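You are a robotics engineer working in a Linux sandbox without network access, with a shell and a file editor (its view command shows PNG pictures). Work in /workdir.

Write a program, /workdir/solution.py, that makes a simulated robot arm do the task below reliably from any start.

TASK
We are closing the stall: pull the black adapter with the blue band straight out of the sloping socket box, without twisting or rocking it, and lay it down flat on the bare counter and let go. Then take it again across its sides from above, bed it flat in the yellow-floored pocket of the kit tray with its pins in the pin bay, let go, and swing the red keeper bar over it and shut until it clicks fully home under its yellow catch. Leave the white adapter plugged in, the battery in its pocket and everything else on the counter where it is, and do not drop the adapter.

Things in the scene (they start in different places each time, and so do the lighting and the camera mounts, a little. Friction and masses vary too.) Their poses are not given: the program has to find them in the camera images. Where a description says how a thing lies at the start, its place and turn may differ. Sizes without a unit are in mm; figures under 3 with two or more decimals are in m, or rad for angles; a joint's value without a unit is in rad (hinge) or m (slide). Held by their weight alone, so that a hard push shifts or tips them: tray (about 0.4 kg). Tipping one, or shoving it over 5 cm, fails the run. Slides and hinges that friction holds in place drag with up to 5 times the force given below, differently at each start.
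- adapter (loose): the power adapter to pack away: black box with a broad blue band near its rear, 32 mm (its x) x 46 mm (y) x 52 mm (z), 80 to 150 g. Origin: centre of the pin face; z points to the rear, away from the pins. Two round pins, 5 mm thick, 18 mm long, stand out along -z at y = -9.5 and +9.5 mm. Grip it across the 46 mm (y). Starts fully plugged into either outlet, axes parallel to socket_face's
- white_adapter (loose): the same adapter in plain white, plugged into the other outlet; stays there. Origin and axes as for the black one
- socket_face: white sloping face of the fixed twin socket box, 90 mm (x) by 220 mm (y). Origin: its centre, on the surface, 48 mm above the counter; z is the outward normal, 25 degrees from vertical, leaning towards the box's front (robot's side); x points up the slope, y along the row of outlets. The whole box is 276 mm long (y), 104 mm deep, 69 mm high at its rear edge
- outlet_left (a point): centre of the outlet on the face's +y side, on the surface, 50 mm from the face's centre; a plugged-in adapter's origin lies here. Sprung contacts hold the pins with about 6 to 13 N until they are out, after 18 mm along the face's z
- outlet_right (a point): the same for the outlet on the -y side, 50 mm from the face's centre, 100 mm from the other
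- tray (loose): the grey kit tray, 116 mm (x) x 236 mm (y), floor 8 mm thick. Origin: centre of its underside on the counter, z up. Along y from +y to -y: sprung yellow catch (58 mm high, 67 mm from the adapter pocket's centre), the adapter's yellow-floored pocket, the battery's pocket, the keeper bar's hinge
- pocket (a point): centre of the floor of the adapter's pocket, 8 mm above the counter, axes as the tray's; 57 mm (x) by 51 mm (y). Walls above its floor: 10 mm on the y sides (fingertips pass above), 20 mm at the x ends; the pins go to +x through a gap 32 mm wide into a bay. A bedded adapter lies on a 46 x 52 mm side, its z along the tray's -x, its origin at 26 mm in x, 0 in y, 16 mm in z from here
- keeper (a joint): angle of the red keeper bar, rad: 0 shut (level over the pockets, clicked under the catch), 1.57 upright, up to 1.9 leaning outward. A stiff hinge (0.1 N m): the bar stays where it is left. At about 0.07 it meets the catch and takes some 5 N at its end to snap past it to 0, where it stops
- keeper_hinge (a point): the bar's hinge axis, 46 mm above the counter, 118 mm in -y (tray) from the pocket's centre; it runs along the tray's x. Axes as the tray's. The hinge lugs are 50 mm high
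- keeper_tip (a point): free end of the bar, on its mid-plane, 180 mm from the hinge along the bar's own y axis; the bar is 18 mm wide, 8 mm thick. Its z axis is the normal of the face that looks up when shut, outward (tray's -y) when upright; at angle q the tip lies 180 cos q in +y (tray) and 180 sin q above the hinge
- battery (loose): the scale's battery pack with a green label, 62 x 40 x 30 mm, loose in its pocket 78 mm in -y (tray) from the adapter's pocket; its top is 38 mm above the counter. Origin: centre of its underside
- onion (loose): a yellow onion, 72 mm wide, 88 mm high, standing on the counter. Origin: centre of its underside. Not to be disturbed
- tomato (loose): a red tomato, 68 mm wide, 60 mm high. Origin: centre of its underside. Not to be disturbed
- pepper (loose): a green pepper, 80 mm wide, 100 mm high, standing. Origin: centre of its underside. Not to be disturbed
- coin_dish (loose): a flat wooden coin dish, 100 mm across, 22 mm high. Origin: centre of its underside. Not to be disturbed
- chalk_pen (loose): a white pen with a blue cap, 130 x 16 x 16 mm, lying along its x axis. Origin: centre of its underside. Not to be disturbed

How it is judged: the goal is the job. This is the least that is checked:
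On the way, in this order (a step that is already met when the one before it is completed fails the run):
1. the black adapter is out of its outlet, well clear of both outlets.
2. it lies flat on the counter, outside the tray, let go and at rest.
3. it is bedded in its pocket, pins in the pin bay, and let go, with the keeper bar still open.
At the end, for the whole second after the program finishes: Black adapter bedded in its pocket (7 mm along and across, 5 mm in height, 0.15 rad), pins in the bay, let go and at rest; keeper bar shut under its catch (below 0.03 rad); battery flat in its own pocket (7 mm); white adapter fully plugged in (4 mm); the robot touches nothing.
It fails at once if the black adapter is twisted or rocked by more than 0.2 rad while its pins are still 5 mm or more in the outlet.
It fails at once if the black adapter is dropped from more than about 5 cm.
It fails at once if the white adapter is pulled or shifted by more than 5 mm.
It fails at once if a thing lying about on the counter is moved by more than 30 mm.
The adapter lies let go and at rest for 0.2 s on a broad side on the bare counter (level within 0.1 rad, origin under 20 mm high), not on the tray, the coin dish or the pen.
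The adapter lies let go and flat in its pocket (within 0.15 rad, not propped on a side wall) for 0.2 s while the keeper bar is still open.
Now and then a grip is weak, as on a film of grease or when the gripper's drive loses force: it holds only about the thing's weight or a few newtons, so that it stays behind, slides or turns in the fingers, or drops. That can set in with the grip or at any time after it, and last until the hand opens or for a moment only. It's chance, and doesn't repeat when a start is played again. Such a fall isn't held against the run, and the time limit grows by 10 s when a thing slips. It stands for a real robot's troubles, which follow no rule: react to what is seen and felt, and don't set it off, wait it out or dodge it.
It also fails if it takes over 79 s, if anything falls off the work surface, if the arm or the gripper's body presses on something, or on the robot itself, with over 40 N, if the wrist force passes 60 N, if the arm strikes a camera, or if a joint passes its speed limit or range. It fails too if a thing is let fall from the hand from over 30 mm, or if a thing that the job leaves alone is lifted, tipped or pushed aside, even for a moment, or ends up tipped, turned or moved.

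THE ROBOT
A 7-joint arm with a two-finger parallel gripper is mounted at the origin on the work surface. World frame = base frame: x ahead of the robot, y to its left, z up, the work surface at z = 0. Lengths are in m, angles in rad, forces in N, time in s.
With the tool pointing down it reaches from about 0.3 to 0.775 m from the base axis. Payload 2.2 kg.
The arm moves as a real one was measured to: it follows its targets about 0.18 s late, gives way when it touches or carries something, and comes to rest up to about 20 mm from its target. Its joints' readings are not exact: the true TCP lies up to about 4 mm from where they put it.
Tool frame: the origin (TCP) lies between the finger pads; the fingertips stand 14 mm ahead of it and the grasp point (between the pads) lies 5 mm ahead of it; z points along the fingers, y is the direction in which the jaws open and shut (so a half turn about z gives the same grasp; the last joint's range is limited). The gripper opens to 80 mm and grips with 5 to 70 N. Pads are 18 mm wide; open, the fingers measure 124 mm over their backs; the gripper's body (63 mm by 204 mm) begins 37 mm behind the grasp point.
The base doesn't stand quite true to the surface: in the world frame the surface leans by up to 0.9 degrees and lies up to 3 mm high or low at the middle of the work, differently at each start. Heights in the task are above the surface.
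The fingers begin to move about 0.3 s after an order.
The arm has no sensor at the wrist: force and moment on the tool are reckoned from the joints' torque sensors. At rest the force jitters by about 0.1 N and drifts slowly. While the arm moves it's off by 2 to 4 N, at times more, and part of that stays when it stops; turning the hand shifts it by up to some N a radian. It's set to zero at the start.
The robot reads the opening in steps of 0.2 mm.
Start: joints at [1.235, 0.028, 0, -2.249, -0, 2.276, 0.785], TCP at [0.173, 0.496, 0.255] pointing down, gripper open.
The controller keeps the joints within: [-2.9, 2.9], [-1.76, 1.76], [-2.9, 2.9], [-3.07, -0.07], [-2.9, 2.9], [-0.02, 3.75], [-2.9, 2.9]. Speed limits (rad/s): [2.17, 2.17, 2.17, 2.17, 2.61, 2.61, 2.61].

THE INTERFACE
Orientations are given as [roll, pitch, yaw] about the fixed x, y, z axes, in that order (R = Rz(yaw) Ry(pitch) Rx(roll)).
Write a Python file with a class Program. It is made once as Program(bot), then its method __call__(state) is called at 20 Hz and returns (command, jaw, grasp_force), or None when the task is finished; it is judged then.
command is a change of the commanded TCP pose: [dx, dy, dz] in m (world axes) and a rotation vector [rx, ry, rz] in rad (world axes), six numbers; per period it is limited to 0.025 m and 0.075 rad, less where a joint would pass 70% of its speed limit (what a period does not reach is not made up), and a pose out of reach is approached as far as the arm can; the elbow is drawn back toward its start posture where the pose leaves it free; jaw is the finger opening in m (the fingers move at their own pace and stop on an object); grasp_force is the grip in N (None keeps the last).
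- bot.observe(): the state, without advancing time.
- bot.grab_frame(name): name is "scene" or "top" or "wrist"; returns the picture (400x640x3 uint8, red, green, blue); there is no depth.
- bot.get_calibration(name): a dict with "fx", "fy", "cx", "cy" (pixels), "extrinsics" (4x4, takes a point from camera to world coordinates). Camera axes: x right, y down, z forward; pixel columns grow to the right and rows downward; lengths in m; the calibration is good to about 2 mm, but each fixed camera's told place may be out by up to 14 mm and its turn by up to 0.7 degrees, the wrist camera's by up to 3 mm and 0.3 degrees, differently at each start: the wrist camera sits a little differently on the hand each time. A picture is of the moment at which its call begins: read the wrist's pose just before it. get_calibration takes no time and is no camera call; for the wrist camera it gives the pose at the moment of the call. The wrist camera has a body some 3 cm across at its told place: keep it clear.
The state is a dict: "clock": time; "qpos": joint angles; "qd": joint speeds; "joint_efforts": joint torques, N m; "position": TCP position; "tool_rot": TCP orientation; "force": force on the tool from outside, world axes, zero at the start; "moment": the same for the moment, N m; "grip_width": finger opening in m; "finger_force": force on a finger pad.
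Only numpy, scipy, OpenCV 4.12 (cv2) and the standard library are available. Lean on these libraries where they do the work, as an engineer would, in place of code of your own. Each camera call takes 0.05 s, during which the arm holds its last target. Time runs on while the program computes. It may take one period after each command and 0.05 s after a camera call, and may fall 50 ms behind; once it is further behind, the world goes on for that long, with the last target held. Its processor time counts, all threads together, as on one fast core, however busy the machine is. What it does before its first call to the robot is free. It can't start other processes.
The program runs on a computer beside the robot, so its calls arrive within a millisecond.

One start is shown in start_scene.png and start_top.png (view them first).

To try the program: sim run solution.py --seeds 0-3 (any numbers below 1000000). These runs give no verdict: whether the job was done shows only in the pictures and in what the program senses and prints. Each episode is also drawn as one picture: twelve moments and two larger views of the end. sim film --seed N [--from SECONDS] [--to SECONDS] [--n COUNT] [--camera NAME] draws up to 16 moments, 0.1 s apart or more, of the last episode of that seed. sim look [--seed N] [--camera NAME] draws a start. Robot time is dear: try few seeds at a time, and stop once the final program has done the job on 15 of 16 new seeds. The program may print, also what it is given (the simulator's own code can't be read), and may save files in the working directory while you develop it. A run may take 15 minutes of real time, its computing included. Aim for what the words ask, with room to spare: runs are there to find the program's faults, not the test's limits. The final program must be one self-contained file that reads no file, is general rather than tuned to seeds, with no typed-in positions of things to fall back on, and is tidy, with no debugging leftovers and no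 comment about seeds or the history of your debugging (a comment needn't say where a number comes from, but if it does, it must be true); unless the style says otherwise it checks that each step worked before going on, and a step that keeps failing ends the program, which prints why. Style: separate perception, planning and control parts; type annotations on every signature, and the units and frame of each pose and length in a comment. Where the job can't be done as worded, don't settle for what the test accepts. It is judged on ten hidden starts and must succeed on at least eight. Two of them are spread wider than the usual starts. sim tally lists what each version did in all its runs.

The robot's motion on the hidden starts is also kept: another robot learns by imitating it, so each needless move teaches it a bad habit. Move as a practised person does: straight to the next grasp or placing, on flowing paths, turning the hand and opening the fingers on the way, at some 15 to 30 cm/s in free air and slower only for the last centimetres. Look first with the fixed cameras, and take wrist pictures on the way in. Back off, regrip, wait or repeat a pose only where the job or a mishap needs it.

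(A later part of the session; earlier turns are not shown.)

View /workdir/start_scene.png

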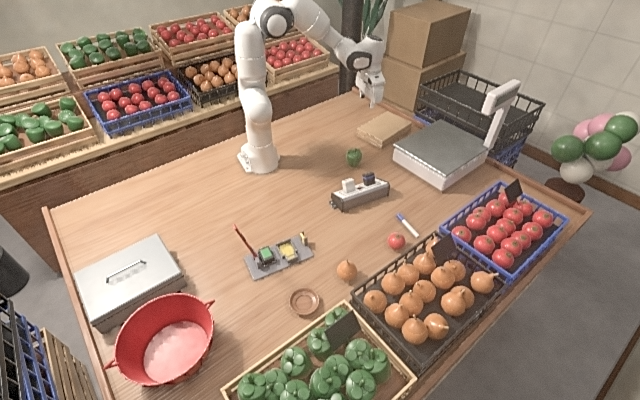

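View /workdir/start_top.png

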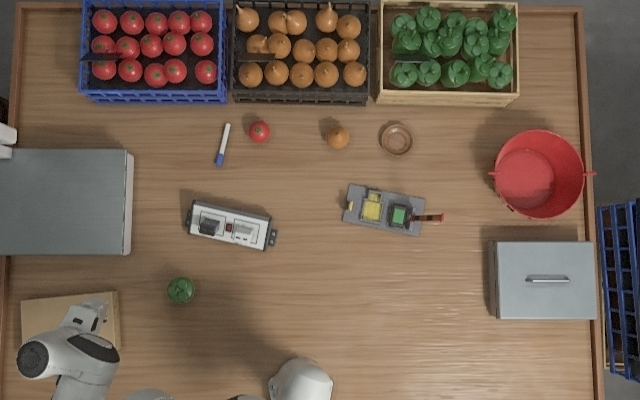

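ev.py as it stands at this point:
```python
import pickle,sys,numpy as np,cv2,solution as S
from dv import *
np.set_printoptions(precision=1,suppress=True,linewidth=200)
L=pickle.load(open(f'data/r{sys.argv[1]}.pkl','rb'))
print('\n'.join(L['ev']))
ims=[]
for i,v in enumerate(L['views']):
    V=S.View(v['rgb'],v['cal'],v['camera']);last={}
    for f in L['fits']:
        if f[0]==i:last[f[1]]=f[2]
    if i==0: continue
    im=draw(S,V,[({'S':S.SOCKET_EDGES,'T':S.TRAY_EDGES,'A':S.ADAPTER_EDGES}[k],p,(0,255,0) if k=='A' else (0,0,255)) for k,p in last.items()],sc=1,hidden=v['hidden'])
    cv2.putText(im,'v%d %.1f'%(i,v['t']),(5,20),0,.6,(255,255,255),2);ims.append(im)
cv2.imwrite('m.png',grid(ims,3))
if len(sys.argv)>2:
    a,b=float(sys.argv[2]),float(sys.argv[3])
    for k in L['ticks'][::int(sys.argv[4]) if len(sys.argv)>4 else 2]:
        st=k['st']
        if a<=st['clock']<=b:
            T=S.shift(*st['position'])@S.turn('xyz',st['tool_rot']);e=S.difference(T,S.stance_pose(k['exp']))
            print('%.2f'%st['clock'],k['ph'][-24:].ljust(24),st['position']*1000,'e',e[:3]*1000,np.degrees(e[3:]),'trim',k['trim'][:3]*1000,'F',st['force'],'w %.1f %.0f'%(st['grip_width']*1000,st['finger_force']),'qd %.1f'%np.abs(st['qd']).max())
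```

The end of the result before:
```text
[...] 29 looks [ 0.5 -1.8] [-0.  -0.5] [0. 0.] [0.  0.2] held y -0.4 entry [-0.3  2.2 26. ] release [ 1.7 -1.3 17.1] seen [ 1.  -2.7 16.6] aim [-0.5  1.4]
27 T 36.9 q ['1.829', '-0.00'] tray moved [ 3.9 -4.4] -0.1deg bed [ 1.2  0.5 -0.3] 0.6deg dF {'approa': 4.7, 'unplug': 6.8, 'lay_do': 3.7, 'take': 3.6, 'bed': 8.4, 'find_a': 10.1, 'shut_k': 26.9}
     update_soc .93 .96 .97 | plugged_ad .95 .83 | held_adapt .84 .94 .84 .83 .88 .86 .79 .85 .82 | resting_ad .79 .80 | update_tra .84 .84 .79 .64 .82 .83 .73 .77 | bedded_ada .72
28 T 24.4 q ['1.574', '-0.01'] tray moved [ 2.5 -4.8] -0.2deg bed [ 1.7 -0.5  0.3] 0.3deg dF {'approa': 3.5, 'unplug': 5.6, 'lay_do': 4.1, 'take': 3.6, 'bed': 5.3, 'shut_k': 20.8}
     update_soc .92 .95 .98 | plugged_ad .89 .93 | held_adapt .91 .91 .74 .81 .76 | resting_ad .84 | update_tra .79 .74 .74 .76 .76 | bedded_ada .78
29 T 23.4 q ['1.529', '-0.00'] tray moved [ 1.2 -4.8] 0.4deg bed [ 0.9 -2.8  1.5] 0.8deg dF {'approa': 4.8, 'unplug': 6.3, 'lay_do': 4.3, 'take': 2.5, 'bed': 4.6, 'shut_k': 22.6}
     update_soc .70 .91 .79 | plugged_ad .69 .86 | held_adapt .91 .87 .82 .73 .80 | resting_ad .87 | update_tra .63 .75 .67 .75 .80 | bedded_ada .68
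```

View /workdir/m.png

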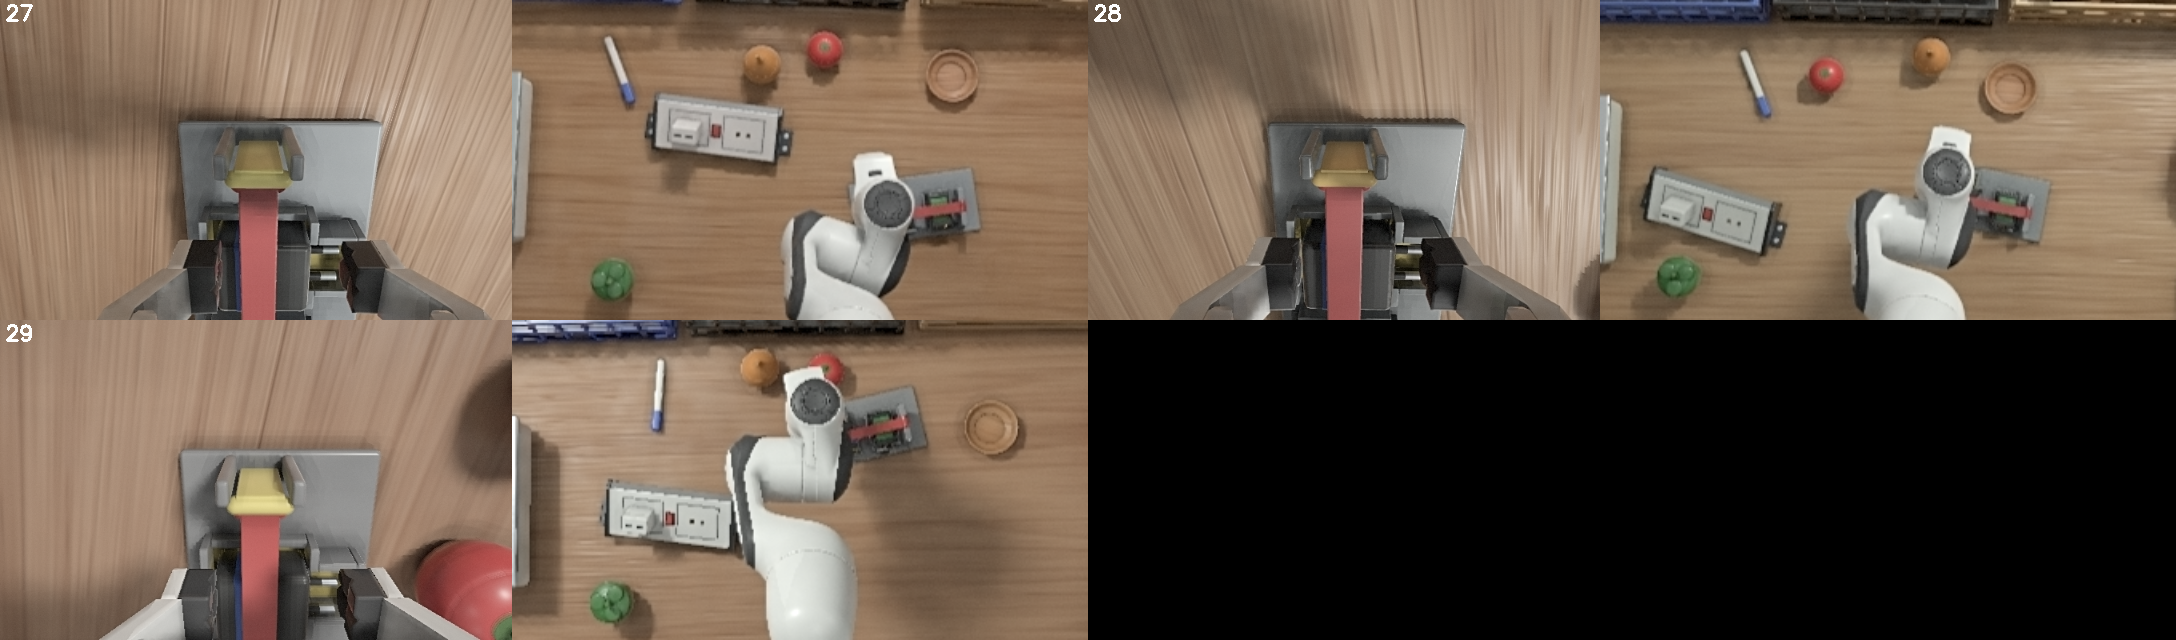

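```bash
cd /workdir; python3 ev.py 27 14.8 19.3 2 | grep ' e \[' | cut -c1-160; python3 ev.py 27 | grep tray;  python3 ev.py 29 13.2 16.2 2 | grep ' e \[' | cut -c1-160
```

```text
14.84 bed/arrive/until         [ 426.3 -184.2   76.4] e [-0.3 -0.9  0.7] [-0.2  0.1  0.2] trim [ 7.4 -1.7  0.2] F [-2.8  0.5 -1. ] w 45.6 50 qd 0.2
14.99 bed/lower_in/until       [ 427.2 -183.8   68.6] e [ 0.4 -0.5  0.9] [-0.1 -0.   0.2] trim [ 7.2 -1.5 -0. ] F [-3.7 -0.2 -0.9] w 45.6 50 qd 0.1
15.09 bed/lower_in/until       [ 427.7 -183.6   65.5] e [ 0.9 -0.2 -0.4] [-0.1  0.   0.2] trim [ 7.  -1.5 -0.1] F [-4.  -0.8 -0.6] w 45.6 50 qd 0.1
15.19 bed/lower_in/until       [ 427.9 -182.6   63.8] e [0.9 0.3 0.5] [0.  0.  0.2] trim [ 6.7 -1.5 -0.2] F [-4.3 -1.2 -0.5] w 45.6 50 qd 0.1
15.29 bed/lower_in/until       [ 428.2 -180.6   62.8] e [0.9 0.7 0.2] [0.1 0.1 0. ] trim [ 6.5 -1.7 -0.2] F [-4.4 -1.6 -1.1] w 45.6 50 qd 0.1
15.39 bed/lower_in/until       [ 428.7 -178.    61.8] e [ 1.2  1.1 -0.1] [ 0.3  0.2 -0.2] trim [ 6.1 -2.1 -0.2] F [-4.7 -2.1 -2. ] w 45.6 50 qd 0.1
15.49 bed/lower_in/move/follow [ 429.2 -176.    60.8] e [ 1.6  1.5 -0.5] [ 0.3  0.2 -0.3] trim [ 5.6 -2.6  0. ] F [-5.1 -2.5 -2.3] w 45.6 50 qd 0.1
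15.59 bed/lower_in/move/follow [ 429.5 -175.3   60.1] e [ 1.8  1.5 -1. ] [ 0.3  0.1 -0.4] trim [ 5.1 -3.1  0.3] F [-5.  -2.4 -2.1] w 45.6 50 qd 0.0
15.69 bed/lower_in/move/follow [ 429.6 -175.8   59.9] e [ 1.8  1.  -1.1] [ 0.3  0.1 -0.5] trim [ 4.6 -3.3  0.6] F [-5.2 -2.2 -1.3] w 45.6 50 qd 0.1
15.79 bed/lower_in/move/follow [ 429.2 -176.6   59.2] e [ 1.5  0.2 -1. ] [ 0.4  0.  -0.6] trim [ 4.2 -3.3  0.9] F [-4.8 -1.4 -1.4] w 45.6 50 qd 0.1
15.89 wer_in/touch_down/follow [ 428.8 -177.2   57.4] e [ 1.1 -0.4 -0.8] [ 0.3  0.  -0.5] trim [ 3.9 -3.1  1.1] F [-4.8 -1.1 -1. ] w 45.6 50 qd 0.1
15.99 wer_in/touch_down/follow [ 428.4 -177.3   54.4] e [ 0.7 -0.5 -0.6] [ 0.2 -0.  -0.3] trim [ 3.7 -3.   1.2] F [-5.3 -1.4 -0.9] w 45.6 50 qd 0.1
16.09 wer_in/touch_down/follow [ 428.  -177.2   50.8] e [ 0.3 -0.4 -0.3] [ 0.1 -0.1 -0.2] trim [ 3.7 -2.9  1.3] F [-5.2 -2.1 -0.7] w 45.6 50 qd 0.1
16.19 bed/lower_in/move/follow [ 427.8 -177.3   47.8] e [ 0.1 -0.6  0.4] [ 0.  -0.2 -0.1] trim [ 3.7 -2.7  1.2] F [-8.2 -1.1 11.3] w 45.6 50 qd 0.1
16.29 bed/lower_in/until       [ 428.8 -177.7   48. ] e [ 1.  -0.9  3.8] [-0.1 -0.5 -0. ] trim [ 3.3 -2.4 -0.1] F [-6.4 -2.3  2.2] w 45.6 50 qd 0.1
16.39 bed/lower_in/until       [ 428.7 -177.7   48. ] e [ 0.9 -0.4  0.2] [-0.1 -0.4  0.3] trim [ 3.  -2.3 -0.6] F [-7.2 -3.   3.2] w 45.6 50 qd 0.1
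16.49 bed/lower_in/until       [ 428.8 -177.8   48. ] e [ 1.  -0.7 -0.3] [-0.2 -0.4  0.4] trim [ 2.8 -2.1 -0.1] F [-8.  -2.8  2.9] w 45.6 50 qd 0.0
16.59 bed/lower_in/until       [ 428.8 -177.7   48.1] e [ 1.1 -1.4 -1.7] [-0.3 -0.3  0.3] trim [ 2.4 -1.6  0.3] F [-7.8 -3.2  2.3] w 45.6 50 qd 0.1
16.69 bed/lower_in/until       [ 428.8 -177.3   48.2] e [ 1.3 -2.  -3.5] [-0.3 -0.3  0.1] trim [ 2.1 -1.   1.5] F [-6.7 -3.8  0.9] w 45.6 50 qd 0.1
16.79 bed/lower_in/until       [ 428.8 -176.4   48.3] e [ 1.3 -1.8 -4.9] [-0.3 -0.2 -0.1] trim [ 1.7 -0.5  2.9] F [-6.7 -3.5  0.6] w 45.6 50 qd 0.1
16.89 bed/lower_in/until       [ 428.7 -175.2   48.4] e [ 1.3 -0.9 -5.3] [-0.2 -0.  -0.2] trim [ 1.3 -0.3  4.5] F [-6.  -3.5 -0.3] w 45.6 50 qd 0.0
16.99 bed/lower_in/move/follow [ 428.7 -174.    48.6] e [ 1.2  0.3 -5.2] [-0.1  0.1 -0.1] trim [ 1.  -0.5  5.9] F [-5.2 -3.3 -1.4] w 45.6 50 qd 0.0
17.09 bed/lower_in/move/follow [ 428.6 -173.3   48.9] e [ 1.2  1.  -4.9] [0.  0.2 0. ] trim [ 0.6 -0.8  7.3] F [-4.9 -3.1 -1.1] w 45.6 50 qd 0.0
17.19 wer_in/touch_down/follow [ 428.6 -173.6   49.6] e [ 1.2  0.8 -4. ] [0.1 0.2 0.1] trim [ 0.3 -1.1  8.4] F [-4.9 -2.4 -0.5] w 45.6 50 qd 0.1
17.29 wer_in/touch_down/follow [ 428.5 -174.5   50.1] e [ 1.1 -0.2 -2.7] [0.1 0.2 0. ] trim [-0.  -0.9  9.1] F [-4.4 -1.8  0. ] w 45.6 50 qd 0.1
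17.39 wer_in/touch_down/follow [ 427.8 -175.1   49.8] e [ 0.4 -0.8 -1. ] [ 0.1  0.2 -0. ] trim [-0.1 -0.7  9.3] F [-3.6 -1.8 -0.2] w 45.6 50 qd 0.1
17.49 wer_in/touch_down/follow [ 426.7 -175.1   49.3] e [-0.7 -0.8  1.5] [ 0.2  0.3 -0.1] trim [ 0.2 -0.4  8.7] F [-3.2 -2.1  0.1] w 45.6 50 qd 0.0
17.59 wer_in/touch_down/follow [ 426.1 -174.6   48.9] e [-1.3 -0.3  4.4] [ 0.3  0.3 -0.1] trim [ 0.6 -0.4  7.3] F [-3.6 -2.3  0.1] w 45.6 50 qd 0.0
17.69 wer_in/touch_down/follow [ 426.5 -174.3   48.5] e [-0.9 -0.   7. ] [ 0.3  0.2 -0.1] trim [ 0.9 -0.4  5.1] F [-3.8 -2.1 -0.1] w 45.6 50 qd 0.1
17.79 bed/lower_in/move/follow [ 427.7 -174.5   48.1] e [ 0.3 -0.2  9.3] [ 0.2 -0.2 -0. ] trim [ 0.7 -0.3  2.4] F [-5.5 -1.5  2.5] w 45.6 50 qd 0.1
17.89 bed/lower_in/until       [ 428.3 -174.5   48.1] e [ 0.8 -0.2 11.8] [ 0.1 -0.3  0.1] trim [ 0.4 -0.2 -0. ] F [-5.6 -2.1  2.5] w 45.6 50 qd 0.1
17.99 bed/lower_in/until       [ 428.3 -174.4   48.1] e [ 1.3  0.  -0.1] [-0.1 -0.3  0.1] trim [-0.  -0.3  0.6] F [-5.8 -1.6  3.9] w 45.6 50 qd 0.1
18.09 bed/lower_in/until       [ 428.4 -174.5   48.2] e [ 1.2  0.7 -0.9] [-0.1 -0.3  0.2] trim [-0.4 -0.5  0.9] F [-5.  -1.1  2.1] w 45.6 50 qd 0.0
18.19 bed/lower_in/until       [ 428.3 -175.    48.4] e [ 0.8  1.6 -2.5] [-0.2 -0.2  0.2] trim [-0.6 -1.1  1.6] F [-4.7 -1.3 -0. ] w 45.6 50 qd 0.0
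18.29 bed/lower_in/until       [ 427.7 -176.7   48.5] e [-0.2  1.5 -4.2] [-0.2 -0.2  0.2] trim [-0.5 -1.5  3. ] F [-3.9 -1.2 -0.5] w 45.6 50 qd 0.0
18.39 bed/lower_in/move/follow [ 427.  -178.7   48.8] e [-1.   0.3 -5. ] [-0.3 -0.2  0.1] trim [-0.1 -1.5  4.5] F [-3.5 -1.1 -0.9] w 45.6 50 qd 0.0
18.49 bed/lower_in/move/follow [ 426.5 -180.1   49.5] e [-1.6 -0.9 -4.5] [-0.3 -0.2  0. ] trim [ 0.3 -1.2  5.7] F [-3.5 -0.9 -0.7] w 45.6 50 qd 0.0
18.59 wer_in/touch_down/follow [ 426.4 -180.5   50.8] e [-1.7 -1.2 -3.3] [-0.2 -0.2 -0. ] trim [ 0.8 -0.8  6.6] F [-3.5 -0.8 -1. ] w 45.6 50 qd 0.1
18.69 wer_in/touch_down/follow [ 426.6 -179.8   51.8] e [-1.5 -0.5 -1.8] [-0.1 -0.1 -0. ] trim [ 1.2 -0.7  7. ] F [-3.4 -1.6 -0.6] w 45.6 50 qd 0.0
18.79 wer_in/touch_down/follow [ 426.6 -178.6   51.7] e [-1.5  0.6 -0.5] [ 0.  -0.   0.1] trim [ 1.7 -0.9  7. ] F [-3.5 -1.5 -1. ] w 45.6 50 qd 0.0
18.89 wer_in/touch_down/follow [ 426.8 -178.    51.7] e [-1.3  1.3  2. ] [ 0.1 -0.   0.1] trim [ 2.  -1.4  6.3] F [-4.  -1.6 -0.8] w 45.6 50 qd 0.0
18.99 wer_in/touch_down/follow [ 426.7 -177.8   51.4] e [-1.4  1.4  5.1] [ 0.1 -0.   0.1] trim [ 2.4 -1.8  4.7] F [-3.9 -2.  -0.4] w 45.6 50 qd 0.0
19.09 wer_in/touch_down/follow [ 425.8 -177.9   50.1] e [-2.2  1.4  7.2] [0.2 0.1 0.1] trim [ 3.1 -2.1  2.5] F [-3.6 -1.8  0.1] w 45.6 50 qd 0.0
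19.19 find_adapter/move/follow [ 425.1 -178.1   47.7] e [-2.9  1.1  7.5] [ 0.3  0.2 -0. ] trim [ 3.5 -2.3  1.4] F [-7.5  0.6 14.1] w 45.6 50 qd 0.1
19.29 find_adapter/move/follow [ 426.3 -178.6   47.8] e [-1.8  0.6 10.2] [ 0.2  0.  -0. ] trim [ 3.5 -2.3  1.4] F [-4.6 -0.8  5.4] w 45.6 50 qd 0.0
14.07 v8 update_tray 50ms True sup 0.84 n 185 [ 426.9 -184.7    8. ] [-0.1 -0.   7.4]
14.49 v9 update_tray 15ms True sup 0.84 n 170 [ 427.2 -183.9    7.7] [-0.2 -0.   7.4]
14.89 v10 update_tray 15ms True sup 0.79 n 127 [ 427.5 -183.2    7.5] [-0.2 -0.1  7.4]
25.84 v13 update_tray 15ms True sup 0.64 n 165 [ 425.4 -179.7    8.7] [-0.2 -0.2  7.3]
26.14 v14 update_tray 11ms True sup 0.82 n 171 [ 426.9 -183.9    7.7] [-0.3 -0.2  7.4]
26.49 v15 update_tray 15ms True sup 0.83 n 138 [ 427.4 -183.1    7.6] [-0.3 -0.3  7.4]
29.49 v16 update_tray 41ms True sup 0.73 n 113 [ 427.3 -183.5    7.6] [-0.3 -0.3  7.4]
36.85 v17 update_tray 49ms True sup 0.77 n 47 [ 431.9 -186.9    8.5] [-0.3 -0.3  7.3]
13.22 bed/move/follow          [554.6 -55.8 137.6] e [-4.7 -2.  14.4] [-0.  -0.9  0. ] trim [ -7.4  -1.5 -12.1] F [ 0.7 -3.3 -1.6] w 45.6 50 qd 0.9
13.32 bed/move/follow          [576.4 -59.3 129.3] e [-7.  -1.1  7.4] [ 0.1 -0.4  0.1] trim [ -5.4  -1.2 -13.9] F [ 3.3 -4.2  1.5] w 45.6 50 qd 0.9
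13.42 bed/move/follow          [594.5 -61.9 117.3] e [-8.7 -0.  -1.9] [0.2 0.2 0.2] trim [ -3.   -1.3 -12.8] F [ 3.4 -3.7 -0.9] w 45.6 50 qd 0.9
13.62 bed/move/follow          [612.7 -65.7  92.1] e [ -8.2   0.  -19.3] [0.3 1.3 0. ] trim [ 0.1 -1.3 -5.5] F [ 0.5 -5.  -1.6] w 45.6 50 qd 0.4
13.72 bed/move/follow          [615.7 -67.3  84.4] e [ -9.6   0.5 -19.2] [0.4 1.6 0.7] trim [ 2.3 -1.4  0.4] F [ 0.2 -4.6 -0.8] w 45.6 50 qd 0.4
13.87 bed/arrive/until         [619.7 -69.9  80. ] e [ -6.8   1.4 -10.7] [0.3 1.5 0.6] trim [ 4.7 -1.8  4. ] F [-0.  -5.6 -2.1] w 45.6 50 qd 0.2
13.97 bed/arrive/until         [621.  -70.9  78.7] e [-4.5  2.6 -4.2] [0.3 1.1 0.4] trim [ 5.7 -2.5  5.1] F [ 0.1 -5.7 -0.8] w 45.6 50 qd 0.2
14.07 bed/arrive/until         [621.6 -72.3  76.6] e [-2.5  2.8  0.6] [0.3 0.6 0.1] trim [ 6.3 -3.4  4.4] F [ 0.9 -6.  -1.3] w 45.6 50 qd 0.1
14.22 bed/lower_in/move/follow [621.9 -75.9  71.7] e [-0.8  0.4  3.7] [ 0.2  0.1 -0.1] trim [ 6.6 -3.5  3.3] F [ 1.1 -6.8 -0.6] w 45.6 50 qd 0.1
14.32 bed/lower_in/move/follow [621.9 -78.   68.6] e [-0.6 -1.6  2.3] [ 0.1 -0.  -0.3] trim [ 6.7 -2.9  2.4] F [ 0.5 -7.4 -1.1] w 45.6 50 qd 0.1
14.42 bed/lower_in/move/follow [622.  -78.2  66.1] e [-0.3 -1.9  2.3] [ 0.1 -0.  -0.4] trim [ 6.8 -2.3  1.9] F [ 0.6 -7.8 -0.3] w 45.6 50 qd 0.1
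14.52 bed/lower_in/move/follow [621.9 -76.5  63.7] e [-0.1 -0.7  1. ] [ 0.3 -0.  -0.3] trim [ 6.8 -2.2  1.6] F [ 0.3 -8.6  0.2] w 45.6 50 qd 0.1
14.62 wer_in/touch_down/follow [621.9 -74.2  60.9] e [0.1 1.1 0.3] [ 0.4 -0.1 -0.3] trim [ 6.8 -2.6  1.5] F [ 0.4 -8.6 -0.2] w 45.6 50 qd 0.1
14.72 wer_in/touch_down/follow [622.  -72.6  57.5] e [0.2 2.3 0.1] [ 0.4 -0.  -0.1] trim [ 6.7 -3.4  1.5] F [ 0.4 -7.7  0.9] w 45.6 50 qd 0.1
14.82 wer_in/touch_down/follow [621.9 -72.3  53.6] e [ 0.2  2.5 -0. ] [ 0.2 -0.  -0. ] trim [ 6.7 -4.1  1.5] F [ 0.6 -7.3  0.4] w 45.6 50 qd 0.1
14.92 wer_in/touch_down/follow [621.9 -73.2  49.7] e [ 0.1  1.6 -0.1] [ 0.1 -0.   0. ] trim [ 6.6 -4.6  1.6] F [ 0.6 -6.8 -0.7] w 45.6 50 qd 0.1
15.02 wer_in/touch_down/follow [621.7 -74.8  46.2] e [ 0.  -0.  -0.2] [ 0. -0.  0.] trim [ 6.6 -4.5  1.7] F [ 0.2 -6.3  0.1] w 45.6 50 qd 0.1
15.12 wer_in/touch_down/follow [621.6 -76.6  43.2] e [-0.1 -1.8 -0.1] [ 0. -0. -0.] trim [ 6.7 -3.9  1.7] F [ 0.6 -6.9  0.2] w 45.6 50 qd 0.1
15.22 wer_in/touch_down/follow [621.6 -77.6  40.7] e [-0.1 -2.8  0. ] [ 0.   0.  -0.1] trim [ 6.7 -3.   1.7] F [ 0.5 -7.2  0.5] w 45.6 50 qd 0.1
15.32 ower_in/touch_down/until [621.7 -77.2  38.5] e [-0.1 -2.4  0.3] [ 0.   0.  -0.1] trim [ 6.7 -2.3  1.6] F [ 0.4 -7.6  0.6] w 45.6 50 qd 0.0
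15.42 bed/let_go/release/until [622.5 -76.5  38.3] e [ 0.8 -1.7  2.5] [-0.  -0.1 -0.1] trim [ 6.6 -2.   1.3] F [-0.5 -7.6  4.2] w 45.6 50 qd 0.1
15.52 bed/let_go/release/until [623.2 -75.9  38.3] e [ 1.5 -1.1  5.1] [-0.1 -0.2 -0.1] trim [ 6.6 -2.   1.3] F [-0.5 -7.8  1.2] w 45.6 50 qd 0.1
15.62 bed/let_go/release/until [623.8 -76.2  38.7] e [1.3 0.3 0.4] [-0.1 -0.3 -0. ] trim [ 6.6 -2.   1.3] F [-0.  -8.  -0.7] w 45.6 50 qd 0.0
15.72 bed/let_go/release/until [624.3 -77.   39. ] e [ 1.8 -0.5  0.8] [-0.1 -0.3 -0. ] trim [ 6.6 -2.   1.3] F [-0.6 -6.9 -0.6] w 45.6 50 qd 0.1
15.82 bed/move/follow          [624.7 -77.1  39.2] e [ 2.1 -0.6  1. ] [-0.1 -0.4 -0. ] trim [ 6.1 -1.9  1. ] F [-0.1 -8.2 -0. ] w 52.0 0 qd 0.0
15.92 bed/move/follow          [625.3 -77.6  39.6] e [ 2.7 -1.1  1.4] [-0.1 -0.4  0. ] trim [ 5.1 -1.5  0.6] F [-0.3 -8.1  0.1] w 58.8 0 qd 0.0
16.02 bed/move/follow          [625.3 -77.7  39.6] e [ 2.8 -1.2  1.3] [-0.1 -0.4 -0. ] trim [ 4.4 -1.2  0.2] F [-0.2 -8.3  0. ] w 59.9 0 qd 0.0
16.12 bed/move/follow          [625.3 -77.4  39.5] e [ 2.7 -0.9  0.5] [-0.1 -0.4 -0. ] trim [ 3.6 -0.9  0.1] F [-0.1 -8.7  0.1] w 59.9 0 qd 0.0
```

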